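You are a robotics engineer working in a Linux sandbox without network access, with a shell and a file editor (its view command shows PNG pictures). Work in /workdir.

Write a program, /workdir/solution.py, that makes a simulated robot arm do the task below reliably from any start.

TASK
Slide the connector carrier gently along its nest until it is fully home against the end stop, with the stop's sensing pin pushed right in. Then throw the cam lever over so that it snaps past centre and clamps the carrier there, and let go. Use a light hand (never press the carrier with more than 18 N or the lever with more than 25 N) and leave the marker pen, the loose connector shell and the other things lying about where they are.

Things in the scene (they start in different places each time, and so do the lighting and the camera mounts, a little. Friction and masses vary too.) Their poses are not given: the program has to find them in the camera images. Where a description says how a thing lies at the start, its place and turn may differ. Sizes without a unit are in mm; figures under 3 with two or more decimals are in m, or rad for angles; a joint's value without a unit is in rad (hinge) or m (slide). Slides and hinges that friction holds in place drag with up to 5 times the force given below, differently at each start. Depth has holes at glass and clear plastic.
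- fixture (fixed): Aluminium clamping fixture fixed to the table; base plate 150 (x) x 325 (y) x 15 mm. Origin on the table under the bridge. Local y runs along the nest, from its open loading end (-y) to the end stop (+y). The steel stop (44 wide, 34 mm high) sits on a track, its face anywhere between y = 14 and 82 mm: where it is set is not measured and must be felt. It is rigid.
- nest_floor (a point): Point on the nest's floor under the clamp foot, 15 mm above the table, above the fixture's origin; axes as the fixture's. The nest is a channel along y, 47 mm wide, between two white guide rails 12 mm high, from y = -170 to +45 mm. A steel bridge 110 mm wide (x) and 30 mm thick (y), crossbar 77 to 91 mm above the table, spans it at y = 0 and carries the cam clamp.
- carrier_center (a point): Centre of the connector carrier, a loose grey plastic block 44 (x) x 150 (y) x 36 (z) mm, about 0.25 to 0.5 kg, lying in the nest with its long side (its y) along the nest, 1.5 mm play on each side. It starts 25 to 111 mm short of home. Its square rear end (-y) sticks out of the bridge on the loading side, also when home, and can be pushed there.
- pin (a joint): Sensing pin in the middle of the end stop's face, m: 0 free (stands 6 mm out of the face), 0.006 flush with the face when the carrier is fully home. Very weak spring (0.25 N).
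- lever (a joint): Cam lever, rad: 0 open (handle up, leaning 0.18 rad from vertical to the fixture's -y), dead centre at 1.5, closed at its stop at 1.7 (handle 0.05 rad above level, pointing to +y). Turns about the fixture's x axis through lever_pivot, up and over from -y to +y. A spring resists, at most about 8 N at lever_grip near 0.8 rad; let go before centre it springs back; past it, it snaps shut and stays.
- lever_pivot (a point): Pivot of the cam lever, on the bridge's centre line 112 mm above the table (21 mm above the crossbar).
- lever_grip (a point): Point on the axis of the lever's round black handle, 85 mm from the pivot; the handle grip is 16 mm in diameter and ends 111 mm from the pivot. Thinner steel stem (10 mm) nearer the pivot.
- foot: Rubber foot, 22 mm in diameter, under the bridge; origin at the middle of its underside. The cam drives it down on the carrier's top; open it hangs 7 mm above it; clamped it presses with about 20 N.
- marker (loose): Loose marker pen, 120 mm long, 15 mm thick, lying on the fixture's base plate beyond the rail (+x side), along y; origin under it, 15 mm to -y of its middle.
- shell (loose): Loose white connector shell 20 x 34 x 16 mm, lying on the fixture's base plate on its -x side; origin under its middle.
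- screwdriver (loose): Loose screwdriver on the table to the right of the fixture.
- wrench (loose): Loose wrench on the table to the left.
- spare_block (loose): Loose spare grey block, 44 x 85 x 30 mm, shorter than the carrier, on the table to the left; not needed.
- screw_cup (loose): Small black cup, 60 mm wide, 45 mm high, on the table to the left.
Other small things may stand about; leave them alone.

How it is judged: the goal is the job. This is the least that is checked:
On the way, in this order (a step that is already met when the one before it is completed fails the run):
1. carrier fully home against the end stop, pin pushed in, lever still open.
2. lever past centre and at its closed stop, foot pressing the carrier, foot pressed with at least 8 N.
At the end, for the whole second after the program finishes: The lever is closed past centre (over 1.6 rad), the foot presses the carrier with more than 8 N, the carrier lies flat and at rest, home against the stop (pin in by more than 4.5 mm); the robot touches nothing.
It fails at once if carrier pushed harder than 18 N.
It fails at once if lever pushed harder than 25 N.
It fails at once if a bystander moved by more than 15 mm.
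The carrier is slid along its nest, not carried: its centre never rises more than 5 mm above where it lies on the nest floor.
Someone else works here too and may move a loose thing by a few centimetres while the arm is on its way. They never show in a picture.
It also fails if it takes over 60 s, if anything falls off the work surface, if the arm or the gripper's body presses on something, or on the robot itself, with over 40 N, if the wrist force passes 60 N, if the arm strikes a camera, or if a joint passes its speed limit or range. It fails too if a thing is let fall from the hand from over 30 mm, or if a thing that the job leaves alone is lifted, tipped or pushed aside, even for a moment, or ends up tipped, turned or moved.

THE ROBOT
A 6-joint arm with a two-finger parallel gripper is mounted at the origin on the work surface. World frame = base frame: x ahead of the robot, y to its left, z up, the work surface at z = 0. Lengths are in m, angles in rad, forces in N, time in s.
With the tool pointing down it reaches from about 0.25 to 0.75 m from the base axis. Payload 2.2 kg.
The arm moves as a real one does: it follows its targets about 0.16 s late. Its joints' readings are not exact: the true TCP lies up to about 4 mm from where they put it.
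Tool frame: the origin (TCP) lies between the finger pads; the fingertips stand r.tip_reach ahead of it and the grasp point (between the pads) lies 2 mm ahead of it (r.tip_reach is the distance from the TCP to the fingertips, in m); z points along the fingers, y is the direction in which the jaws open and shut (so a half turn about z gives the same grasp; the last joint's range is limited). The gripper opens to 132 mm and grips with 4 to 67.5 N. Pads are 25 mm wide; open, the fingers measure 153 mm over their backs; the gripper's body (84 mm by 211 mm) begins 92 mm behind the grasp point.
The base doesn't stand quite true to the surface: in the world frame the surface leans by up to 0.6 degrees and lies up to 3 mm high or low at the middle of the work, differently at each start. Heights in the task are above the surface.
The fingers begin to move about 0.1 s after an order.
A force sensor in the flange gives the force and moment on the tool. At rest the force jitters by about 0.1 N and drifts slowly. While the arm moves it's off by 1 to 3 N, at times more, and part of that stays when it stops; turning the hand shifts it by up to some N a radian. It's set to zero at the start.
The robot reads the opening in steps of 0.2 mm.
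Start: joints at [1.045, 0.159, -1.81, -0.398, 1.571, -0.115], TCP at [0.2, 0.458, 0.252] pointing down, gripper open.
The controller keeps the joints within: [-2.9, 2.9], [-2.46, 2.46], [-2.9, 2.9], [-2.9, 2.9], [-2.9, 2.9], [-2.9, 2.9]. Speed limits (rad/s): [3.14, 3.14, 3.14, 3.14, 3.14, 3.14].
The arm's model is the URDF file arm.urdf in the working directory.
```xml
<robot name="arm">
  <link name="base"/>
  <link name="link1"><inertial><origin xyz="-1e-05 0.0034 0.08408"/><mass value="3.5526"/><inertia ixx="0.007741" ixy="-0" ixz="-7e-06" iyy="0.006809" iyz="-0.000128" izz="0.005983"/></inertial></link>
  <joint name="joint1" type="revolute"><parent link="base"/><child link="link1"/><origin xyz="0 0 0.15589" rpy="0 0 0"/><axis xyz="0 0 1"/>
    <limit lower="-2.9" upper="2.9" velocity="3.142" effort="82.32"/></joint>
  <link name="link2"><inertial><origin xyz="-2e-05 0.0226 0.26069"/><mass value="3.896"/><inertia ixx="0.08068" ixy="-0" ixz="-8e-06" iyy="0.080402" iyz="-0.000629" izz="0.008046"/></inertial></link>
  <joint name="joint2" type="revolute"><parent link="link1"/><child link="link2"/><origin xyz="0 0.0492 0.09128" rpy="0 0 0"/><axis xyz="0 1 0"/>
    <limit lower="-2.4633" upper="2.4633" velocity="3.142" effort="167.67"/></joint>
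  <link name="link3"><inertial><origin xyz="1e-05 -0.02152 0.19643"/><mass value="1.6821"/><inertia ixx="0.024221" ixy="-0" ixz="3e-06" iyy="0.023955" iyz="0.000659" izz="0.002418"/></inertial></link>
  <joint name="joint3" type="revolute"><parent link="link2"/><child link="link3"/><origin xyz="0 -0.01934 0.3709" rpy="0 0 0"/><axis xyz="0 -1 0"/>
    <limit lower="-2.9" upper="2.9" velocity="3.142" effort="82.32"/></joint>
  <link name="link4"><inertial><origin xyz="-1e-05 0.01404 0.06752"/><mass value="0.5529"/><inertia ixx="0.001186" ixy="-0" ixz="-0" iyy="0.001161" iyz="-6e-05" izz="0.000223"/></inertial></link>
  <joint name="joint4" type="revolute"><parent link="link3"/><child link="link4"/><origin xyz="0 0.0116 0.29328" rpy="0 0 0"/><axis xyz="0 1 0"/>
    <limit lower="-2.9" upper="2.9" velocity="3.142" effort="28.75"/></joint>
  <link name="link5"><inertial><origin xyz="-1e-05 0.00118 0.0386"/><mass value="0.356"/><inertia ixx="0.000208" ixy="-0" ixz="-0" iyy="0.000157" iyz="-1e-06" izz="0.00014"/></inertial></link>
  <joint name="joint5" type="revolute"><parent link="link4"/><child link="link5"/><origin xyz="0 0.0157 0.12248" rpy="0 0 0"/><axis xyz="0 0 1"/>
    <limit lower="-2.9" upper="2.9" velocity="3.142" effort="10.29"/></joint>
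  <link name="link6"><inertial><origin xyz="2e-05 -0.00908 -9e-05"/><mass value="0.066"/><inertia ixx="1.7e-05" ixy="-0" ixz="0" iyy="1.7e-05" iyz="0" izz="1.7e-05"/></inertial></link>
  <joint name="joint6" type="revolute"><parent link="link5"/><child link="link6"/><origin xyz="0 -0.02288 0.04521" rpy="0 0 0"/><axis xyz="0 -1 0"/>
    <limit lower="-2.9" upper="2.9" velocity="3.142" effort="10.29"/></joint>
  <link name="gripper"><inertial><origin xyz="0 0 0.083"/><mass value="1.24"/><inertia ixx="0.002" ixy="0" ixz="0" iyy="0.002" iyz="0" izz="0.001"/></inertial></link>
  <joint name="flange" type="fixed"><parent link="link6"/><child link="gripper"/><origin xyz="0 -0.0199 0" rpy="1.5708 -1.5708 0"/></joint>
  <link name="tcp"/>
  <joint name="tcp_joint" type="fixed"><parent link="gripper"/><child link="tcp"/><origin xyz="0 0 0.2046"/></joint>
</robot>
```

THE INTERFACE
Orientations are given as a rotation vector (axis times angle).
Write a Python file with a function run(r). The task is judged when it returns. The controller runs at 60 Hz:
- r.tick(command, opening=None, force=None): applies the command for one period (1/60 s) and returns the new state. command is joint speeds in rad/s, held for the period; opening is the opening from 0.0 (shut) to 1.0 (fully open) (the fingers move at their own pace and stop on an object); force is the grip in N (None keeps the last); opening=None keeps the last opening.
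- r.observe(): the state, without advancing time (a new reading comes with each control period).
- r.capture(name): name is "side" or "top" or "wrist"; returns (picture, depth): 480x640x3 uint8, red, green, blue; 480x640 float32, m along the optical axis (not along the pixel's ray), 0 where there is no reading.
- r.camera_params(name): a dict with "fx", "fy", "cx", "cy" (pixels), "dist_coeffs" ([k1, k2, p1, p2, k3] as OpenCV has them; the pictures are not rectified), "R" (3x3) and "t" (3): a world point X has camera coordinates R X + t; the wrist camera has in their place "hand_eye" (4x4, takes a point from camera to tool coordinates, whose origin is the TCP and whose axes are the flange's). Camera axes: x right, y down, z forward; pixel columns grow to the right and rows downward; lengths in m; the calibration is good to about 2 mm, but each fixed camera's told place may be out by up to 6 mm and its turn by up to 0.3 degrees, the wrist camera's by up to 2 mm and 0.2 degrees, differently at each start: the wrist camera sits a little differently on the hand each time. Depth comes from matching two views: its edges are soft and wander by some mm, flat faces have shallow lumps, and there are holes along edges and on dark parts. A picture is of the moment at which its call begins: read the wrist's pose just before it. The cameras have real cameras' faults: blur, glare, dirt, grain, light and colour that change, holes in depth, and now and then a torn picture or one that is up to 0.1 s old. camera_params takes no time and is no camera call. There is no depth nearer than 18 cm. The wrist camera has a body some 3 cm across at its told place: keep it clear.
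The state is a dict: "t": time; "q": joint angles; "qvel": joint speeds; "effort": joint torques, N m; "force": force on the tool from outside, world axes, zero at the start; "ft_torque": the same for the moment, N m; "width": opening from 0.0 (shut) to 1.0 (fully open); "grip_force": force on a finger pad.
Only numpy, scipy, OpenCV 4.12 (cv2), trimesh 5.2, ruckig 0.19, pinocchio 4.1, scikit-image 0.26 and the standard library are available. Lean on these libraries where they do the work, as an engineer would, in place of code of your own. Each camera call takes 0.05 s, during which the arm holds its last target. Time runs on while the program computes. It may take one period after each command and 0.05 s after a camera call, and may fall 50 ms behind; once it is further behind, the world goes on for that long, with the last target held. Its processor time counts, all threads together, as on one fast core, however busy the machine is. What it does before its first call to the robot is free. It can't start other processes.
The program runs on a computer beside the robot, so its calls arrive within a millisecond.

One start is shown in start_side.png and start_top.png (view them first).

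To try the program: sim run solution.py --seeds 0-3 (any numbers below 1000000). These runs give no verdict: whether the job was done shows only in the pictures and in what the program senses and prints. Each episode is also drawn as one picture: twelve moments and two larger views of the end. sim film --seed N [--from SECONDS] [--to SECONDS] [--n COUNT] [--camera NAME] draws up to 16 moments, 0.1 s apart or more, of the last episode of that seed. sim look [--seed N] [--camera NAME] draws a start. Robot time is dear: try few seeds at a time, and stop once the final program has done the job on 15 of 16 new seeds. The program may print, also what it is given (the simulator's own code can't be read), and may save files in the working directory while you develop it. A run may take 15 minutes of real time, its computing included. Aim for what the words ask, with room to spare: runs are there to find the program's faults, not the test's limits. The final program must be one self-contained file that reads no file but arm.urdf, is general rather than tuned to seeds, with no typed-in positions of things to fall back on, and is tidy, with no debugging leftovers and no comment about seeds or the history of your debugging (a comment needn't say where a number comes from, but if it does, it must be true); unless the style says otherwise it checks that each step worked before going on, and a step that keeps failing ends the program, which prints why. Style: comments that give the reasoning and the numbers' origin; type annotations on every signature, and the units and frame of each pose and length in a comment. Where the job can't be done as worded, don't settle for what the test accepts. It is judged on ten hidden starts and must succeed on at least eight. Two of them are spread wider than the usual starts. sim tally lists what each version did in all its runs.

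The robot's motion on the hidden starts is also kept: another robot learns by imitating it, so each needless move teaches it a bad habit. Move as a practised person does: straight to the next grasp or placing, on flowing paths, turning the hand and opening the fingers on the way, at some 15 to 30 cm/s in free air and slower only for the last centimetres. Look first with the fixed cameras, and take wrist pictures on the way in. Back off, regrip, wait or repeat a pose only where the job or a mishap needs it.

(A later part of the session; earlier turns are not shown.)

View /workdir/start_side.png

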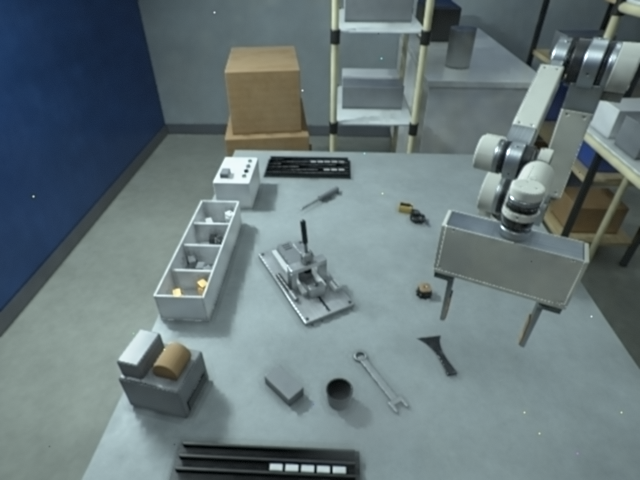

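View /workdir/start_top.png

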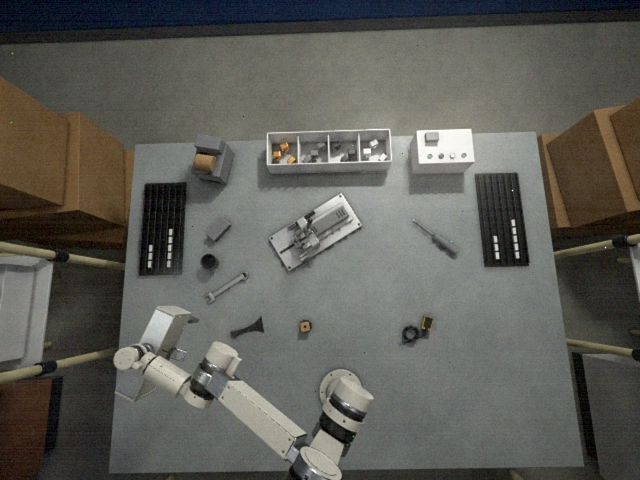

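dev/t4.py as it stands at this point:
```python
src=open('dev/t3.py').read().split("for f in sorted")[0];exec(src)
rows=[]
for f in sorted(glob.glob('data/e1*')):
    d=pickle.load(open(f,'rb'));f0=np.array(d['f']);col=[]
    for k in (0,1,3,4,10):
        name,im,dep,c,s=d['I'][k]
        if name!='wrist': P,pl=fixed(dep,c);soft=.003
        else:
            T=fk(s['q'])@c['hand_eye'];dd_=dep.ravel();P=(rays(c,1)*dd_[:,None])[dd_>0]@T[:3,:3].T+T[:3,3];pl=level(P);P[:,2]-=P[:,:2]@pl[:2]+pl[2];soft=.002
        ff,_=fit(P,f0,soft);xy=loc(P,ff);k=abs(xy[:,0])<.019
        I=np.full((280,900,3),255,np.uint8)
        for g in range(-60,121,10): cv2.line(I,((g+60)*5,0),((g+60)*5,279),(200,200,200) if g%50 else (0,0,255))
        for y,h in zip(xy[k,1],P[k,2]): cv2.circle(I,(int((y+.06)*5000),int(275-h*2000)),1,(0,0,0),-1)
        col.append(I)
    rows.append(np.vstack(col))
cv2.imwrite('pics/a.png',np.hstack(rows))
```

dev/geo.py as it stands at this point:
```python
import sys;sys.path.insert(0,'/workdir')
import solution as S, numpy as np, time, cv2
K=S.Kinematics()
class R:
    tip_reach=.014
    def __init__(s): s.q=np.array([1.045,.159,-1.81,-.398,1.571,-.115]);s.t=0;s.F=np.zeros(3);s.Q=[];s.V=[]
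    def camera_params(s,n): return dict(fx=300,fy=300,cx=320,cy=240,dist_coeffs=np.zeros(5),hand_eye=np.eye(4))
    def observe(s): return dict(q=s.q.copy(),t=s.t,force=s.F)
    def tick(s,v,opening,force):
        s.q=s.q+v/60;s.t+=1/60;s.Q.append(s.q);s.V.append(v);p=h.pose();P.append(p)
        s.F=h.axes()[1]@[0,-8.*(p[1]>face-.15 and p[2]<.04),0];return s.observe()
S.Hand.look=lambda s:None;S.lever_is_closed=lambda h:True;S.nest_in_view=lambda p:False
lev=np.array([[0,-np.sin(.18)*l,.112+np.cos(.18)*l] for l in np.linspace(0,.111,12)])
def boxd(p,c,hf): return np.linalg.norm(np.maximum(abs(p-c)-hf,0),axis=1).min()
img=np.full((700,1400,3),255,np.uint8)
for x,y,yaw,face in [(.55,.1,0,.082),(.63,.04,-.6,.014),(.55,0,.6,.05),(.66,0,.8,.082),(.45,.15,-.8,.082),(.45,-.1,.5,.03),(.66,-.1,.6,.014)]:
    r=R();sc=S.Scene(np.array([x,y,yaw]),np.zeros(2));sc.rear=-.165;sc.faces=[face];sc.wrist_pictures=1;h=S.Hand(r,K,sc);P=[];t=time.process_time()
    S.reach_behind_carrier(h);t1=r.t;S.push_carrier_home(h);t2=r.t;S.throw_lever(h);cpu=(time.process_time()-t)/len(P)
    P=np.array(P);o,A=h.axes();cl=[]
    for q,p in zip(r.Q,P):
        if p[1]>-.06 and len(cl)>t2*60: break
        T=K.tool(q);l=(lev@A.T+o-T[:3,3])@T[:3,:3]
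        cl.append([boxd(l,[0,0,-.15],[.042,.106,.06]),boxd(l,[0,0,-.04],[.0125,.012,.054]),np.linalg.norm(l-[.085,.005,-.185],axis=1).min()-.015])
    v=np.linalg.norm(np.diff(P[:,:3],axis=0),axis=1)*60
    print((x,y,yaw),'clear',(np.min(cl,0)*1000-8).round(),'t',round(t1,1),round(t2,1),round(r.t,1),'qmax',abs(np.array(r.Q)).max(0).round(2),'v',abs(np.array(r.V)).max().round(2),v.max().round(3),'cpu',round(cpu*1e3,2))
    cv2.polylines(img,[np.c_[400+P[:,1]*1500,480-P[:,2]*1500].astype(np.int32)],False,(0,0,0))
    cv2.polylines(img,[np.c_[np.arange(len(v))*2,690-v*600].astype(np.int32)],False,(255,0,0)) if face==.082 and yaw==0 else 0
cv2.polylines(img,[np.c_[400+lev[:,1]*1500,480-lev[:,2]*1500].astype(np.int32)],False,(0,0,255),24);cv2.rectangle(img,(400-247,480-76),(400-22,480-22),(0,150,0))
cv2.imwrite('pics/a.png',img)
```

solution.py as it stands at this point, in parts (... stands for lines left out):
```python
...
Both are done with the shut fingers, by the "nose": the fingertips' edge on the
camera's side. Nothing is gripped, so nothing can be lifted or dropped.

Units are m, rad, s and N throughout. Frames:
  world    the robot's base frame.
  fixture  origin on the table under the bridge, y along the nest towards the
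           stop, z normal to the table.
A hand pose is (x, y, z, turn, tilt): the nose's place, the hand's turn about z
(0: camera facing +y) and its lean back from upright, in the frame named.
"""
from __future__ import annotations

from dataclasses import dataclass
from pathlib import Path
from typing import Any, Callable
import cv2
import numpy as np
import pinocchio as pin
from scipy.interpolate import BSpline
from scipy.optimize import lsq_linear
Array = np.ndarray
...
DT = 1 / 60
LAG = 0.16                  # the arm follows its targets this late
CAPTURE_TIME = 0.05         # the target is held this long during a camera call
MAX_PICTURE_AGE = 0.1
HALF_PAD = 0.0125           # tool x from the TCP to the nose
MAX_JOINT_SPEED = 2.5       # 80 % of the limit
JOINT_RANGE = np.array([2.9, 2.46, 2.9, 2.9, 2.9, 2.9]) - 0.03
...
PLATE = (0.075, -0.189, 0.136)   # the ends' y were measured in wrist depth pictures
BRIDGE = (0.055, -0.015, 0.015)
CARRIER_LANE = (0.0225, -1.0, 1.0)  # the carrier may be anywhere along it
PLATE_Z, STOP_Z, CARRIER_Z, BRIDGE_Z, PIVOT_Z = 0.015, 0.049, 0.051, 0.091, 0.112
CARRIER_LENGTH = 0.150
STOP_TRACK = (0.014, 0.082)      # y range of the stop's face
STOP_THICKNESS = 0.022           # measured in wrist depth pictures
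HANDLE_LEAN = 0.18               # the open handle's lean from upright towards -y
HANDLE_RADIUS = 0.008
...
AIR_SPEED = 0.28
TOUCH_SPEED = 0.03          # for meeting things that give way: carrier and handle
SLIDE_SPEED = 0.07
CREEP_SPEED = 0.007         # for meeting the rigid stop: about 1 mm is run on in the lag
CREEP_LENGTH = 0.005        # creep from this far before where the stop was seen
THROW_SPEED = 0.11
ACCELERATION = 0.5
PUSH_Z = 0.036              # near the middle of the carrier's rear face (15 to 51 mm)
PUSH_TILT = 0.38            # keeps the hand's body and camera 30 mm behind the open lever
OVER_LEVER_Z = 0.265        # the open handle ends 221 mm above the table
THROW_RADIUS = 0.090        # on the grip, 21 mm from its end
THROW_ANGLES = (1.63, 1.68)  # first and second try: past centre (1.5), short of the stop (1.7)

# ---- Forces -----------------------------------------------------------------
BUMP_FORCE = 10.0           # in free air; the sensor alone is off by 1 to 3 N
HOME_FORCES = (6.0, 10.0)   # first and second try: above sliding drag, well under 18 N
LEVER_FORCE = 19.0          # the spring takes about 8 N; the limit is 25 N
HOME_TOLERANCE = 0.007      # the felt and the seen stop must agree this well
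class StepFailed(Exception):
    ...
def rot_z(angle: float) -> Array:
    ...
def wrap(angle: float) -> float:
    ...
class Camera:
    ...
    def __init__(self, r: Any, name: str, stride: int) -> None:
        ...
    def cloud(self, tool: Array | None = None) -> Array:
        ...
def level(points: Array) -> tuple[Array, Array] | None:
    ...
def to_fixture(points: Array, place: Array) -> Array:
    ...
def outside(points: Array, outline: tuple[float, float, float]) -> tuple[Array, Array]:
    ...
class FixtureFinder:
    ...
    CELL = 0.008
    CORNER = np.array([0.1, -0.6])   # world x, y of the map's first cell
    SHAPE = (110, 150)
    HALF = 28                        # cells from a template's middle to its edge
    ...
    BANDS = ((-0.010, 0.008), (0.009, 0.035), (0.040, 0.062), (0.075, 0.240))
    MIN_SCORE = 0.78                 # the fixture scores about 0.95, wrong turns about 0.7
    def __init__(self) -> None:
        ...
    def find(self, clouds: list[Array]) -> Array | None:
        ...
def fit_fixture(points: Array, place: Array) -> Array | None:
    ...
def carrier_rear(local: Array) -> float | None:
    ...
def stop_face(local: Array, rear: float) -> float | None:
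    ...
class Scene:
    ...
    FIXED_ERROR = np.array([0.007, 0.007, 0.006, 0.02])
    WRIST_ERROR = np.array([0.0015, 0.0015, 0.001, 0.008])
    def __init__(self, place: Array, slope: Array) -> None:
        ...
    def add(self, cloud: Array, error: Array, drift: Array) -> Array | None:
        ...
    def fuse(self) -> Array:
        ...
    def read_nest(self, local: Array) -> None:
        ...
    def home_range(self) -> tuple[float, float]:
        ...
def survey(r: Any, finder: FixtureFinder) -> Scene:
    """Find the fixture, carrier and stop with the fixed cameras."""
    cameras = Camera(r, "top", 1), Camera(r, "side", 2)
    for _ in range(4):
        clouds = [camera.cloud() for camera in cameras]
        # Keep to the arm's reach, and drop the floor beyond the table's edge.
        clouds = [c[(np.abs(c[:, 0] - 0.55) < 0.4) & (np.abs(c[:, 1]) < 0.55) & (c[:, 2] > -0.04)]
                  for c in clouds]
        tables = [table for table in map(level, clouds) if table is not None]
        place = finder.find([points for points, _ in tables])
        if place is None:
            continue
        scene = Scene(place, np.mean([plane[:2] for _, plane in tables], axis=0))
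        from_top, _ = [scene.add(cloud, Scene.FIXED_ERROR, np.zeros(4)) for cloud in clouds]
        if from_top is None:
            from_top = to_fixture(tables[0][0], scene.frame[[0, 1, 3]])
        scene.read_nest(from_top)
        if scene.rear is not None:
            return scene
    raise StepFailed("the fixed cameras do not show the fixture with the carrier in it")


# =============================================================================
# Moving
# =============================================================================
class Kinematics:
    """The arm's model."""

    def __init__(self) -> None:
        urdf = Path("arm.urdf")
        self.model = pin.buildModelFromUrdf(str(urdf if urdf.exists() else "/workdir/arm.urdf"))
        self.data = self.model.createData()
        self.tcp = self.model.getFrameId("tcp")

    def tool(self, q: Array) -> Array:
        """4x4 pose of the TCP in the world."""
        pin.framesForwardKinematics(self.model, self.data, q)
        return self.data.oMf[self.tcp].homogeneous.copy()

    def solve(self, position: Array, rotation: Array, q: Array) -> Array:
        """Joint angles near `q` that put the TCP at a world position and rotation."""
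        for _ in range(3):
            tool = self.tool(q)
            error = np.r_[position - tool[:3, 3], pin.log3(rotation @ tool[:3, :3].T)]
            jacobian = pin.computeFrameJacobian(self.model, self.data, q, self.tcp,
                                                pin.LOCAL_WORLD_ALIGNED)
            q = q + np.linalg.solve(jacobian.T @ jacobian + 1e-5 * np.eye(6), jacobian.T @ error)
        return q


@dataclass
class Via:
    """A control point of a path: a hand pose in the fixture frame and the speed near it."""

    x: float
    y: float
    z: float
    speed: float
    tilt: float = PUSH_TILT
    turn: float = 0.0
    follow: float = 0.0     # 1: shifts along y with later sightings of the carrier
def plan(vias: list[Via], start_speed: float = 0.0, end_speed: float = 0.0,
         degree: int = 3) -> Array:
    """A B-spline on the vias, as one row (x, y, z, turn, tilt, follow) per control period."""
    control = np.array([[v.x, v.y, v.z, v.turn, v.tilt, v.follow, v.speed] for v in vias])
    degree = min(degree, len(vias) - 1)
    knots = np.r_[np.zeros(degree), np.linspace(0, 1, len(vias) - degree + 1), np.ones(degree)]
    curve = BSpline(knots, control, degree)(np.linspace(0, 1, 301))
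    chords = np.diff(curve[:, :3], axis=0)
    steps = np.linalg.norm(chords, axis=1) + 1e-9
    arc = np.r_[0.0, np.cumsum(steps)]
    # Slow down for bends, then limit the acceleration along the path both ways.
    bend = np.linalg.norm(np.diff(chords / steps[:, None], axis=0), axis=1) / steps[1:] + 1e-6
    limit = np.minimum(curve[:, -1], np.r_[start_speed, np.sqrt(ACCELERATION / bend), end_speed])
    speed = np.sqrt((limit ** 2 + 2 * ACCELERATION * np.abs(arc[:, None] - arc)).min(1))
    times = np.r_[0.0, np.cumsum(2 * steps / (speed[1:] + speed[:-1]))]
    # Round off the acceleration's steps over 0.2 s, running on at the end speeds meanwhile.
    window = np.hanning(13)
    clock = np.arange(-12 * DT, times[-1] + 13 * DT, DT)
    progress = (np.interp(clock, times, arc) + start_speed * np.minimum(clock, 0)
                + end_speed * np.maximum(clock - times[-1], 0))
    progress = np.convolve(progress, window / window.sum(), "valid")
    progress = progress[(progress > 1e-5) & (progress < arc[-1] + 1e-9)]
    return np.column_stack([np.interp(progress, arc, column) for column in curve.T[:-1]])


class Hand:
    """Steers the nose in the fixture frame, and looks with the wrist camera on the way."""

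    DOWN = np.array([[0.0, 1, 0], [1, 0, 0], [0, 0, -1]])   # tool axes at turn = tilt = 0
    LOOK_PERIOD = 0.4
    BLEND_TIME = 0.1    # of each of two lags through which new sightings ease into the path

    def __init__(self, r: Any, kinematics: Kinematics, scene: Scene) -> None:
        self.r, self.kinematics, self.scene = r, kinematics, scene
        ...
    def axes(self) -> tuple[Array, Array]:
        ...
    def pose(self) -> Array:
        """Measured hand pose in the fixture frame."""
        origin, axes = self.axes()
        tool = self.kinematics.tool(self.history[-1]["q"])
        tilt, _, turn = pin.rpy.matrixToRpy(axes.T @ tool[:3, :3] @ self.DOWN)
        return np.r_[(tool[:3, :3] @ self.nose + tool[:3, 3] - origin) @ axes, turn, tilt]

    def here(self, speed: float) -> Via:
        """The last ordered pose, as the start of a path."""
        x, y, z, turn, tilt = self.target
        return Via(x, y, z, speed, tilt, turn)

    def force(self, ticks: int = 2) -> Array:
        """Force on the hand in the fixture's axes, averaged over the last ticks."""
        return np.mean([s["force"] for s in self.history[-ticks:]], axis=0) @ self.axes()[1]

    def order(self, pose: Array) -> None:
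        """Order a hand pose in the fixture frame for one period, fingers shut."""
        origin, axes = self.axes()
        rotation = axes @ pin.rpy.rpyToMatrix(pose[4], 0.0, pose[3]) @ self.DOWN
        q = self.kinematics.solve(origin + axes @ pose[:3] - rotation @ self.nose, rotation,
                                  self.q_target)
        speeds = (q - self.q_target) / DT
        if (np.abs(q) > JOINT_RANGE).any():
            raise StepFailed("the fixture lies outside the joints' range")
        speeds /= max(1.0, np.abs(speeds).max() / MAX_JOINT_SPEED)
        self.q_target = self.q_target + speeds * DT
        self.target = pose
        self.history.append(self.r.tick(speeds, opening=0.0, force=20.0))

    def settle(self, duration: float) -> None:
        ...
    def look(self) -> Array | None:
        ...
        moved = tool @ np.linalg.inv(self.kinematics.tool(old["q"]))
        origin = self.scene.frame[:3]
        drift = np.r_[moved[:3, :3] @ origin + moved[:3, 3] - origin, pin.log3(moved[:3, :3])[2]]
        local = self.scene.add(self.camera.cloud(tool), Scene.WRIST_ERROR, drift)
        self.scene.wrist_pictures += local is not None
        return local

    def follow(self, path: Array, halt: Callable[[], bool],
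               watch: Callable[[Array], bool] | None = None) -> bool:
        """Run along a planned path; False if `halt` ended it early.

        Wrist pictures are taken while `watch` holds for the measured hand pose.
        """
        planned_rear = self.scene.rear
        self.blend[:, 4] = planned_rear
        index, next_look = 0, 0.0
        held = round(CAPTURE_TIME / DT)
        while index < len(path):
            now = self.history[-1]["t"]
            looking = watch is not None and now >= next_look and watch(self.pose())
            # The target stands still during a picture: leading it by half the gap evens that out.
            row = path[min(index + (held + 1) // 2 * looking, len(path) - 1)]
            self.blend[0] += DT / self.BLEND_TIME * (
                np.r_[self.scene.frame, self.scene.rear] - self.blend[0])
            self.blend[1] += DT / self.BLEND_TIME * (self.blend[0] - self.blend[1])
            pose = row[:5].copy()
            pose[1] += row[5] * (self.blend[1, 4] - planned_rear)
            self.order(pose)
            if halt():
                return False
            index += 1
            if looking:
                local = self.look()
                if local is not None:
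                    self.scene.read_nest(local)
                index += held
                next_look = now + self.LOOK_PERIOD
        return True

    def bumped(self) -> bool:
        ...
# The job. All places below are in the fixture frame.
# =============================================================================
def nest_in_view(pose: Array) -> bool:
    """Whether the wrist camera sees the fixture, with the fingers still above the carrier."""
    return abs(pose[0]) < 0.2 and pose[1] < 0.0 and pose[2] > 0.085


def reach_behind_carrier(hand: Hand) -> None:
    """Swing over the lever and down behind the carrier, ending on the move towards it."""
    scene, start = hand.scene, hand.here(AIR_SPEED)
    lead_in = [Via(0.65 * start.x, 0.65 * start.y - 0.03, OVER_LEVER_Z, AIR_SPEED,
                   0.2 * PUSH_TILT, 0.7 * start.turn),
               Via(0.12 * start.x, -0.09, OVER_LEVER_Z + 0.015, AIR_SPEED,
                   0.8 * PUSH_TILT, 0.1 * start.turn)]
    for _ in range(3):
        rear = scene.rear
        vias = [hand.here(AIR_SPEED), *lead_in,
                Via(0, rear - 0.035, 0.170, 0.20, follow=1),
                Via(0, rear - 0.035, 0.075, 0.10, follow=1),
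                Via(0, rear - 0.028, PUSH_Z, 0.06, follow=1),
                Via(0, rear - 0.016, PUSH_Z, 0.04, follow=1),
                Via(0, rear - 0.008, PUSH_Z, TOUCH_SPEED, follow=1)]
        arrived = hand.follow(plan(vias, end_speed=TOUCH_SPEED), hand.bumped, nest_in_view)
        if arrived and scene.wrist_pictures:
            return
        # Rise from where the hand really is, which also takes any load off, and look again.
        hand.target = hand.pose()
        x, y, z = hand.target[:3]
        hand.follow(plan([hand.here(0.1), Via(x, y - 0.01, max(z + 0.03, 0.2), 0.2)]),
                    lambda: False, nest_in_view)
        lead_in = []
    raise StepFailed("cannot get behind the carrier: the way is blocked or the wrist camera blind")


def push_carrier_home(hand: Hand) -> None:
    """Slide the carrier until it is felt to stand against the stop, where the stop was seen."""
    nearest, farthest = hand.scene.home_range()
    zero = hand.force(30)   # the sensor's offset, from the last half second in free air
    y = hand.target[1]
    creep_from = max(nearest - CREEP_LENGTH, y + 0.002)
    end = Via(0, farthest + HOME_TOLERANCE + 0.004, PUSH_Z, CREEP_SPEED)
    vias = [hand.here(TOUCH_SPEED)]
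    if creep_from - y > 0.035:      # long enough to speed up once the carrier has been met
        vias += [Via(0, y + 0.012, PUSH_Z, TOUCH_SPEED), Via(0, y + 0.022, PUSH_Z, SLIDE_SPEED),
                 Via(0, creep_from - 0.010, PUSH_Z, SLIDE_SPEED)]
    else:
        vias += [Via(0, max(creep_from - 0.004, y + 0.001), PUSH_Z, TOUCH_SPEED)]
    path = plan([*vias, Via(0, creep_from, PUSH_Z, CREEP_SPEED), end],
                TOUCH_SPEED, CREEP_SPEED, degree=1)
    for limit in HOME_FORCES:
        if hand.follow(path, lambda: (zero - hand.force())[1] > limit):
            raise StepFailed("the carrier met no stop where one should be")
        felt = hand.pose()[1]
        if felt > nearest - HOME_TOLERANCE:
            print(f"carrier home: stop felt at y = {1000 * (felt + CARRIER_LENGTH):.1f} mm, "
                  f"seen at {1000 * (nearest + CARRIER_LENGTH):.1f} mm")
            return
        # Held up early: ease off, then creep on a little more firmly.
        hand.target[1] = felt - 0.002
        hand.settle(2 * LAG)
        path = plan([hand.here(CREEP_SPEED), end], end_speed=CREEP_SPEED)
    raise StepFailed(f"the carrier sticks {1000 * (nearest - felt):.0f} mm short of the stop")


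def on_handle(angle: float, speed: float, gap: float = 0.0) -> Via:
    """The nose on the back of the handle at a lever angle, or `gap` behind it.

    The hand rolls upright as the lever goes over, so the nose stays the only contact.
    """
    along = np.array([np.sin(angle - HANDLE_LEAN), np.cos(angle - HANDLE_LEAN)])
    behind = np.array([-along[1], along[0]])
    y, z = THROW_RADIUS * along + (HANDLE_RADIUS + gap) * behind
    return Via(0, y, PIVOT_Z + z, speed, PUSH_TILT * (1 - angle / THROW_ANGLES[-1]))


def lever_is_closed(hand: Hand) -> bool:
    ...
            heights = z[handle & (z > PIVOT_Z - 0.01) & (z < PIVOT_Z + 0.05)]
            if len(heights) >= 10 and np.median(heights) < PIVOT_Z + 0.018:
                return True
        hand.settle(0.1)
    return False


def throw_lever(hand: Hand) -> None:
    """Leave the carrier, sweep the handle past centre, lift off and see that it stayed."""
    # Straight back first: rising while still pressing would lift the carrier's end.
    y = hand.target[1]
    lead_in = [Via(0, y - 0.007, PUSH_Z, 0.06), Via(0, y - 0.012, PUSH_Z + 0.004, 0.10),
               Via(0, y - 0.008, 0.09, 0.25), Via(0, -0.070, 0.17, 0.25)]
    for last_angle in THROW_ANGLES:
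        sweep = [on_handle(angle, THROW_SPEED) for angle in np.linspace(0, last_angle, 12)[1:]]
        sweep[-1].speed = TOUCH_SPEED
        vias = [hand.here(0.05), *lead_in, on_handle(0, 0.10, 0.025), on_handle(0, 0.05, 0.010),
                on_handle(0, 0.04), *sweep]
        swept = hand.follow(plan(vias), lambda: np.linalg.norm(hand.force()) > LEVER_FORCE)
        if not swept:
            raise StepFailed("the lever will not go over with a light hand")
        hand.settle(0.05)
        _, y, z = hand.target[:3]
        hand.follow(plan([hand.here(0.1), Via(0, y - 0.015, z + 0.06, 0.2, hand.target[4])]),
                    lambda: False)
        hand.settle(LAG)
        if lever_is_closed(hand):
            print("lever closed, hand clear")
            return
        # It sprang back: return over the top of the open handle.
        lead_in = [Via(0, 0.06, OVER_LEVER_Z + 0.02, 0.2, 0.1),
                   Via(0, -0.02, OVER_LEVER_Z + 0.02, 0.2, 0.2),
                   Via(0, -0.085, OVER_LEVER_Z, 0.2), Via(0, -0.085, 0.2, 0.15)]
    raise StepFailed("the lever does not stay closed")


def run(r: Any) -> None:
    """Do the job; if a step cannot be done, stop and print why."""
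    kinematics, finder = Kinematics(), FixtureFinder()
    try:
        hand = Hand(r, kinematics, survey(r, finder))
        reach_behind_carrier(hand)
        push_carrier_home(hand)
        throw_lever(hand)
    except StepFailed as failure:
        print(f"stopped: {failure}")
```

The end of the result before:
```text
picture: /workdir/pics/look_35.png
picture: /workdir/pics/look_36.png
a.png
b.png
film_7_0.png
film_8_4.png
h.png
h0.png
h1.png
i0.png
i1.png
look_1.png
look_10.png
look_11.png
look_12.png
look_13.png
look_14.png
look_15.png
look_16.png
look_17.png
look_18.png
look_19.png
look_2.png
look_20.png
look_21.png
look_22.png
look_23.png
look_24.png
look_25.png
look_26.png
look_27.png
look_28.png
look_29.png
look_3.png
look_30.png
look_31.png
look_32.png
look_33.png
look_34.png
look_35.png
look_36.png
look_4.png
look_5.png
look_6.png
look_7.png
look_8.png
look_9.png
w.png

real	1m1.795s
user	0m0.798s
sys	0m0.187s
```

```bash
cd /workdir; python3 -c "
import cv2,numpy as np
I=[cv2.imread(f'pics/look_{i}.png') for i in range(1,37)];print(I[0].shape)
I=[cv2.putText(np.ascontiguousarray(x[110:330,190:470]),str(10+i),(3,215),0,.6,(0,255,255),2) for i,x in enumerate(I)]
cv2.imwrite('pics/a.png',np.vstack([np.hstack(I[i:i+6]) for i in range(0,36,6)]))"; rm pics/look_*
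```

View /workdir/pics/a.png

```text
(480, 640, 3)
```

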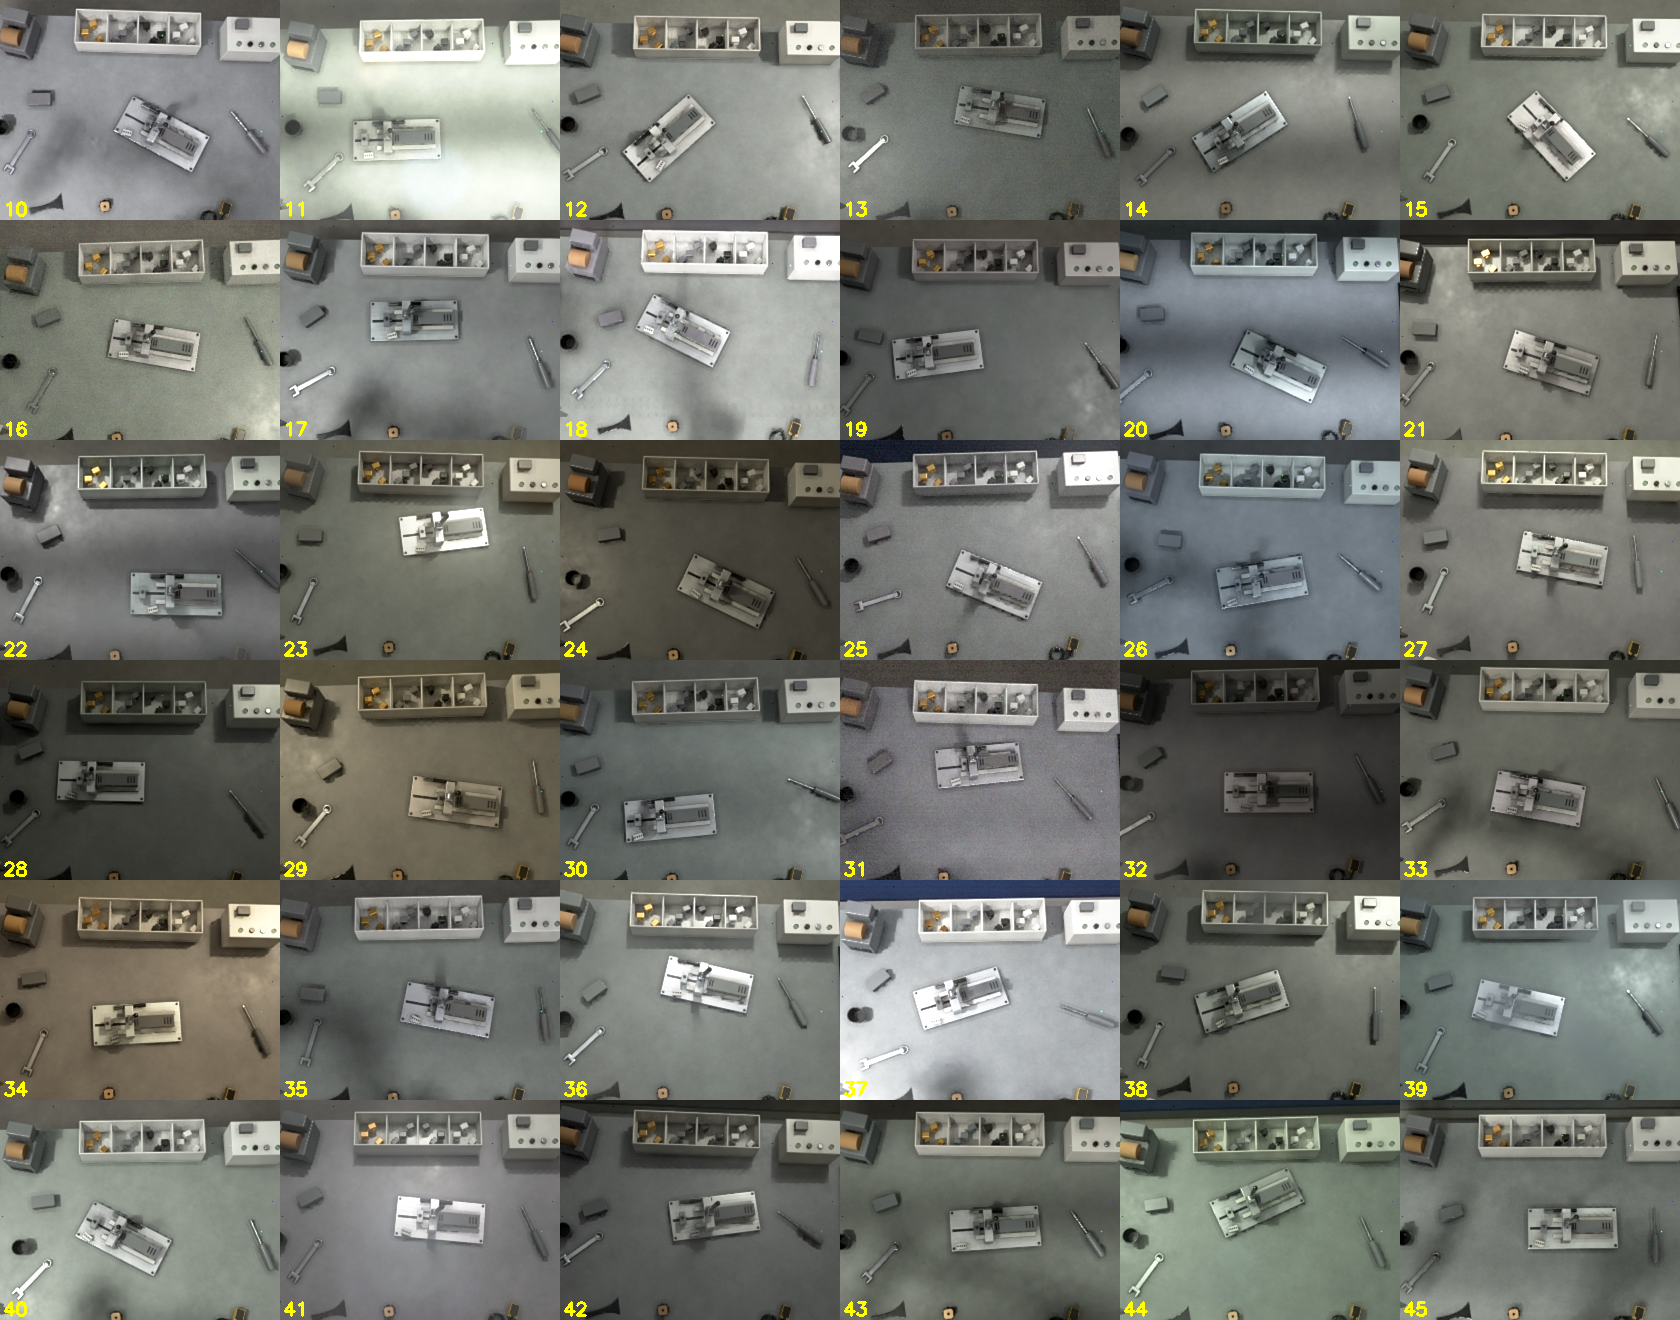

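```bash
cd /workdir; cat > dev/reach.py <<'E'
import sys;sys.path.insert(0,'/workdir')
import solution as S, numpy as np, pinocchio as pin
K=S.Kinematics()
def ik(x,y,yaw,p,turn,tilt):
    A=S.rot_z(yaw);R=A@pin.rpy.rpyToMatrix(tilt,0,turn)@S.Hand.DOWN;t=np.r_[x,y,0]+A@p-R@[.0125,0,.014]
    q=np.array([0,.6,-1.5,-.5,1.57,1.57+yaw+turn])
    for _ in range(10): q=K.solve(t,R,q)
    return q if np.linalg.norm(K.tool(q)[:3,3]-t)<1e-4 else q*np.nan
for x,y,yaw in [(.66,.05,.44),(.68,-.03,.1),(.5,.1,.75),(.6,0,.75),(.66,0,.6),(.7,0,.4),(.7,.2,0),(.7,.1,-.7),(.55,-.1,.8),(.66,0,.8),(.45,0,-.8)]:
    print((x,y,yaw))
    for turn in (0,-.25,-.5):
        print('  ',turn,[ik(x,y,yaw,np.array(p),turn,t)[[2,5]].round(2).tolist() for p,t in (((0,-.13,.24),.33),((0,-.2,.17),.38),((0,-.215,.075),.38),((0,-.2,.036),.38),((0,-.04,.2),.38),((0,.04,.2),.2),((0,.08,.2),0))])
E
python3 dev/reach.py
```

```text
(0.66, 0.05, 0.44)
   0 [[nan, nan], [nan, nan], [nan, nan], [nan, nan], [-0.84, 4.04], [-1.21, 4.22], [-1.37, 4.36]]
   -0.25 [[-0.55, 4.21], [nan, nan], [-0.35, 4.1], [-0.56, 4.12], [-1.04, 4.28], [-1.3, 4.47], [-1.38, 4.61]]
   -0.5 [[-0.8, -1.83], [-0.6, -1.92], [-0.7, -1.93], [-0.82, -1.92], [-1.22, -1.75], [-1.39, -1.57], [-1.39, -1.43]]
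(0.68, -0.03, 0.1)
   0 [[-0.57, 4.16], [-0.38, 4.06], [-0.57, 4.05], [-0.7, 4.06], [-0.95, 4.25], [-1.16, 4.44], [-1.21, 4.58]]
   -0.25 [[-0.82, -1.87], [-0.72, -1.98], [-0.83, -2.0], [-0.92, -1.98], [-1.15, -1.78], [-1.25, -1.59], [-1.23, -1.45]]
   -0.5 [[-1.01, -1.62], [-0.96, -1.72], [-1.03, -1.74], [-1.1, -1.72], [-1.31, -1.51], [-1.34, -1.33], [-1.24, -1.2]]
(0.5, 0.1, 0.75)
   0 [[-1.1, 3.75], [-0.89, 3.67], [-1.0, 3.66], [-1.11, 3.67], [-1.45, 3.82], [-1.79, 4.0], [-1.97, 4.16]]
   -0.25 [[-1.22, 3.97], [-1.04, 3.89], [-1.13, 3.88], [-1.23, 3.89], [-1.57, 4.04], [-1.85, 4.24], [-1.97, 4.41]]
   -0.5 [[-1.35, 4.2], [-1.2, 4.12], [-1.27, 4.11], [-1.37, 4.12], [-1.69, 4.27], [-1.92, 4.48], [-1.98, 4.66]]
(0.6, 0, 0.75)
   0 [[nan, nan], [nan, nan], [nan, nan], [nan, nan], [-0.89, 3.69], [-1.43, 3.83], [-1.7, 3.95]]
   -0.25 [[-0.37, 3.87], [nan, nan], [nan, nan], [nan, nan], [-1.04, 3.91], [-1.49, 4.06], [-1.71, 4.19]]
   -0.5 [[-0.65, 4.1], [nan, nan], [-0.22, 4.03], [-0.52, 4.04], [-1.2, 4.14], [-1.57, 4.3], [-1.72, 4.44]]
(0.66, 0, 0.6)
   0 [[nan, nan], [nan, nan], [nan, nan], [nan, nan], [-0.57, 3.84], [-1.17, 3.99], [-1.44, 4.11]]
   -0.25 [[nan, nan], [nan, nan], [nan, nan], [nan, nan], [-0.81, 4.06], [-1.26, 4.23], [-1.45, 4.36]]
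   -0.5 [[-0.31, 4.25], [nan, nan], [nan, nan], [nan, nan], [-1.02, 4.3], [-1.35, 4.47], [-1.46, 4.61]]
(0.7, 0, 0.4)
   0 [[nan, nan], [nan, nan], [nan, nan], [nan, nan], [-0.45, 4.02], [-1.0, 4.19], [-1.2, 4.32]]
   -0.25 [[nan, nan], [nan, nan], [nan, nan], [nan, nan], [-0.76, 4.26], [-1.1, 4.44], [-1.22, 4.57]]
   -0.5 [[-0.38, -1.84], [nan, nan], [nan, nan], [-0.35, -1.93], [-0.99, -1.77], [-1.2, -1.6], [-1.23, -1.46]]
(0.7, 0.2, 0)
   0 [[-1.0, 4.59], [-1.1, 4.46], [-1.21, 4.44], [-1.25, 4.46], [-1.11, 4.7], [-0.98, 4.88], [-0.76, -1.28]]
   -0.25 [[-1.17, -1.43], [-1.27, -1.56], [-1.36, -1.58], [-1.39, -1.56], [-1.28, -1.31], [-1.08, -1.14], [-0.78, -1.03]]
   -0.5 [[-1.3, -1.16], [-1.42, -1.28], [-1.49, -1.31], [-1.51, -1.28], [-1.4, -1.03], [-1.16, -0.88], [-0.8, -0.78]]
(0.7, 0.1, -0.7)
   0 [[-1.7, -1.08], [-1.96, -1.22], [-2.07, -1.25], [-2.05, -1.22], [-1.61, -0.95], [-1.19, -0.83], [-0.68, -0.75]]
   -0.25 [[-1.78, -0.8], [-2.05, -0.94], [-2.15, -0.97], [-2.13, -0.94], [-1.68, -0.67], [-1.24, -0.56], [-0.69, -0.49]]
   -0.5 [[-1.83, -0.52], [-2.11, -0.65], [-2.2, -0.68], [-2.18, -0.65], [-1.73, -0.39], [-1.27, -0.29], [-0.7, -0.24]]
(0.55, -0.1, 0.8)
   0 [[-0.18, 3.47], [nan, nan], [nan, nan], [nan, nan], [-1.0, 3.5], [-1.56, 3.6], [-1.88, 3.69]]
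   -0.25 [[-0.46, 3.69], [nan, nan], [nan, nan], [nan, nan], [-1.11, 3.71], [-1.61, 3.83], [-1.89, 3.94]]
   -0.5 [[-0.68, 3.91], [nan, nan], [-0.09, 3.86], [-0.5, 3.86], [-1.24, 3.93], [-1.67, 4.06], [-1.9, 4.18]]
(0.66, 0, 0.8)
   0 [[nan, nan], [nan, nan], [nan, nan], [nan, nan], [-0.24, 3.67], [-1.14, 3.79], [-1.49, 3.9]]
   -0.25 [[nan, nan], [nan, nan], [nan, nan], [nan, nan], [-0.58, 3.89], [-1.22, 4.03], [-1.5, 4.14]]
   -0.5 [[nan, nan], [nan, nan], [nan, nan], [nan, nan], [-0.82, 4.12], [-1.31, 4.27], [-1.51, 4.39]]
(0.45, 0, -0.8)
   0 [[nan, nan], [-4.87, -10.75], [-26.66, 52.03], [-46.75, -1.72], [-2.4, -1.2], [-2.15, -0.93], [-1.89, -0.79]]
   -0.25 [[nan, nan], [154.41, -19.88], [39.35, 26.77], [-34.82, 23.68], [-2.48, -0.9], [-2.19, -0.66], [-1.9, -0.54]]
   -0.5 [[-3.82, -0.86], [-9.81, -32.13], [-9.6, 11.8], [nan, nan], [-2.54, -0.59], [-2.22, -0.38], [-1.9, -0.28]]
```

```bash
cd /workdir; python3 - <<'E'
s=open('solution.py').read()
def rep(a,b):
    global s
    assert s.count(a)==1,a
    s=s.replace(a,b)
rep('''A hand pose is (x, y, z, turn, tilt): the nose's place, the hand's turn about z
(0: camera facing +y) and its lean back from upright, in the frame named.''','''A hand pose is (x, y, z, tilt, roll, turn) in the fixture frame: the nose's place, then
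turns about x, y and z from the upright hand whose camera is on its +y side.''')
rep("OVER_LEVER_Z =","""PUSH_ROLLS = (0.0, -0.1, 0.1, -0.2, 0.2, -0.3, -0.4, -0.5)  # sideways leans to try for reach
ELBOW_BEND = (0.7, 2.6)     # from 40 mm short of full stretch to 0.3 rad short of the limit
OVER_LEVER_Z =""")
rep('''    tilt: float = PUSH_TILT
    turn: float = 0.0
''','''    angles: Array           # tilt, roll, turn
''')
rep("(x, y, z, turn, tilt, follow) per","(hand pose, follow) per")
rep("v.z, v.turn, v.tilt, v.follow","v.z, *v.angles, v.follow")
rep("# tool axes at turn = tilt = 0","# the upright hand's axes")
rep('''        tilt, _, turn = pin.rpy.matrixToRpy(axes.T @ tool[:3, :3] @ self.DOWN)
        return np.r_[(tool[:3, :3] @ self.nose + tool[:3, 3] - origin) @ axes, turn, tilt]
''','''        return np.r_[(tool[:3, :3] @ self.nose + tool[:3, 3] - origin) @ axes,
                     pin.rpy.matrixToRpy(axes.T @ tool[:3, :3] @ self.DOWN)]
''')
rep('''        x, y, z, turn, tilt = self.target
        return Via(x, y, z, speed, tilt, turn)
''','''        return Via(*self.target[:3], speed, self.target[3:].copy())
''')
a=s.index("    def order(");b=s.index("        speeds = (q - self.q_target)")
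s=s[:a]+'''    def joints(self, pose: Array, near: Array) -> Array:
        """Joint angles close to `near` for a hand pose."""
        origin, axes = self.axes()
        rotation = axes @ pin.rpy.rpyToMatrix(pose[3:6]) @ self.DOWN
        return self.kinematics.solve(origin + axes @ pose[:3] - rotation @ self.nose, rotation, near)

    def can_follow(self, path: Array) -> bool:
        """Whether a planned path keeps the elbow well bent and the joints within range."""
        q = self.q_target
        for row in path[::6]:
            q = self.joints(row, q)
            if not ELBOW_BEND[0] < -q[2] < ELBOW_BEND[1] or (np.abs(q) > JOINT_RANGE - 0.05).any():
                return False
        return True

    def order(self, pose: Array) -> None:
        """Order a hand pose for one period, fingers shut."""
        q = self.joints(pose, self.q_target)
'''+s[b:]
rep("row[:5].copy()","row[:6].copy()");rep("row[5] *","row[6] *")
a=s.index("def reach_behind_carrier");b=s.index("def push_carrier_home")
s=s[:a]+'''def path_behind_carrier(hand: Hand, posture: Array, over_lever: bool) -> Array:
    """Path down behind the carrier, ending on the move towards it with angles `posture`."""
    start, rear = hand.here(AIR_SPEED), hand.scene.rear
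    vias = [start]
    if over_lever:
        vias += [Via(0.65 * start.x, 0.65 * start.y - 0.03, OVER_LEVER_Z, AIR_SPEED,
                     0.7 * start.angles + 0.3 * posture),
                 Via(0.12 * start.x, -0.09, OVER_LEVER_Z + 0.015, AIR_SPEED,
                     0.1 * start.angles + 0.9 * posture)]
    vias += [Via(0, rear - gap, z, speed, posture, follow=1) for gap, z, speed in (
        (0.035, 0.170, 0.20), (0.035, 0.075, 0.10), (0.028, PUSH_Z, 0.06),
        (0.016, PUSH_Z, 0.04), (0.008, PUSH_Z, TOUCH_SPEED))]
    return plan(vias, end_speed=TOUCH_SPEED)


def choose_posture(hand: Hand) -> Array:
    """The hand's angles for pushing: leaning back, and sideways no more than reach demands.

    A roll about the nest's axis changes no clearance along the nest, and the nose stays
    square to the carrier's face.
    """
    for roll in PUSH_ROLLS:
        posture = np.array([PUSH_TILT, roll, 0.0])
        if hand.can_follow(path_behind_carrier(hand, posture, over_lever=True)):
            return posture
    raise StepFailed("the carrier's rear end is out of reach")


def reach_behind_carrier(hand: Hand, posture: Array) -> None:
    """Swing over the lever and down behind the carrier, looking on the way."""
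    for attempt in range(3):
        path = path_behind_carrier(hand, posture, over_lever=attempt == 0)
        if hand.follow(path, hand.bumped, nest_in_view) and hand.scene.wrist_pictures:
            return
        # Rise from where the hand really is, which also takes any load off, and look again.
        hand.target = hand.pose()
        x, y, z = hand.target[:3]
        above = Via(x, y, max(z + 0.03, 0.2), 0.2, hand.target[3:])
        hand.follow(plan([hand.here(0.1), above]), watch=nest_in_view)
        if y > -0.06:   # stopped short of the far side of the lever: no safe way down from here
            break
    raise StepFailed("cannot get behind the carrier: the way is blocked or the wrist camera blind")


'''+s[b:]
rep("halt: Callable[[], bool],","halt: Callable[[], bool] | None = None,")
rep("if halt():","if halt is not None and halt():")
rep("def push_carrier_home(hand: Hand)","def push_carrier_home(hand: Hand, posture: Array)")
a=s.index("    end = Via(0, farthest");b=s.index("    for limit in HOME")
s=s[:a]+'''    if creep_from - y > 0.035:      # long enough to speed up once the carrier has been met
        stages = [(y + 0.012, TOUCH_SPEED), (y + 0.022, SLIDE_SPEED),
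                  (creep_from - 0.010, SLIDE_SPEED)]
    else:
        stages = [(max(creep_from - 0.004, y + 0.001), TOUCH_SPEED)]
    stages += [(creep_from, CREEP_SPEED), (farthest + HOME_TOLERANCE + 0.004, CREEP_SPEED)]
    vias = [Via(0, place, PUSH_Z, speed, posture) for place, speed in stages]
    path = plan([hand.here(TOUCH_SPEED), *vias], TOUCH_SPEED, CREEP_SPEED, degree=1)
'''+s[b:]
rep("hand.here(CREEP_SPEED), end]","hand.here(CREEP_SPEED), vias[-1]]")
rep("def on_handle(angle: float, speed: float,","def on_handle(angle: float, speed: float, posture: Array,")
rep("PUSH_TILT * (1 - angle","posture * (1 - angle")
rep("The hand rolls upright as","The hand comes upright from `posture` as")
rep("the lever goes over, so the nose stays the only contact.","the lever goes over, so only the nose touches.")
a=s.index("def throw_lever");b=s.index("def run(")
s=s[:a]+'''def throw_lever(hand: Hand, posture: Array) -> None:
    """Leave the carrier, sweep the handle past centre, lift off and see that it stayed."""
    # Straight back first: rising while still pressing would lift the carrier's end.
    y = hand.target[1]
    lead_in = [(y - 0.007, PUSH_Z, 0.06), (y - 0.012, PUSH_Z + 0.004, 0.10),
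               (y - 0.008, 0.09, 0.25), (-0.070, 0.17, 0.25)]
    for last_angle in THROW_ANGLES:
        vias = [hand.here(0.05), *(Via(0, y, z, speed, posture) for y, z, speed in lead_in),
                on_handle(0, 0.10, posture, 0.025), on_handle(0, 0.05, posture, 0.010),
                on_handle(0, 0.04, posture),
                *(on_handle(a, THROW_SPEED, posture) for a in np.linspace(0, last_angle, 12)[1:])]
        vias[-1].speed = TOUCH_SPEED
        if not hand.follow(plan(vias), lambda: np.linalg.norm(hand.force()) > LEVER_FORCE):
            raise StepFailed("the lever will not go over with a light hand")
        hand.settle(0.05)
        _, y, z = hand.target[:3]
        hand.follow(plan([hand.here(0.1), Via(0, y - 0.015, z + 0.06, 0.2, hand.target[3:])]))
        hand.settle(LAG)
        if lever_is_closed(hand):
            print("lever closed, hand clear")
            return
        # It sprang back: return over the top of the open handle.
        lead_in = [(0.06, OVER_LEVER_Z + 0.02, 0.2), (-0.02, OVER_LEVER_Z + 0.02, 0.2),
                   (-0.085, OVER_LEVER_Z, 0.2), (-0.085, 0.2, 0.15)]
    raise StepFailed("the lever does not stay closed")


'''+s[b:]
rep('''        reach_behind_carrier(hand)
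        push_carrier_home(hand)
        throw_lever(hand)
''','''        posture = choose_posture(hand)
        reach_behind_carrier(hand, posture)
        push_carrier_home(hand, posture)
        throw_lever(hand, posture)
''')
open('solution.py','w').write(s)
g=open('dev/geo.py').read()
g=g.replace("S.reach_behind_carrier(h);","po=S.choose_posture(h);S.reach_behind_carrier(h,po);").replace("_home(h)","_home(h,po)").replace("throw_lever(h)","throw_lever(h,po)").replace("'clear',","po[1],'elbow',(-np.array(r.Q)[:,2]).min().round(2),'clear',").replace("(.66,-.1,.6,.014)]","(.66,-.1,.6,.014),(.66,.05,.44,.05),(.45,0,-.8,.05),(.72,.2,0,.05),(.72,.1,-.7,.08),(.45,.1,.9,.08)]").replace("S.Hand.look=","S.print=lambda *a:0;S.Hand.look=")
open('dev/geo.py','w').write(g)
E
python3 dev/geo.py
```

```text
(0.55, 0.1, 0) 0.0 elbow 1.66 clear [57. 38. 38.] t 4.5 7.2 11.5 qmax [1.04 0.69 2.08 0.92 1.94 2.06] v 0.97 0.28 cpu 0.11
(0.63, 0.04, -0.6) 0.0 elbow 1.26 clear [ 76.  37. 102.] t 4.5 6.5 10.9 qmax [1.04 0.73 2.11 1.25 1.95 1.52] v 0.77 0.28 cpu 0.11
(0.55, 0, 0.6) -0.1 elbow 0.81 clear [71. 22. 69.] t 4.9 7.2 11.5 qmax [1.04 1.01 2.06 0.76 1.88 2.67] v 1.14 0.28 cpu 0.11
Traceback (most recent call last):
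  File "/workdir/dev/geo.py", line 18, in <module>
    po=S.choose_posture(h);S.reach_behind_carrier(h,po);t1=r.t;S.push_carrier_home(h,po);t2=r.t;S.throw_lever(h,po);cpu=(time.process_time()-t)/len(P)
  File "/workdir/solution.py", line 569, in choose_posture
    raise StepFailed("the carrier's rear end is out of reach")
solution.StepFailed: the carrier's rear end is out of reach
```

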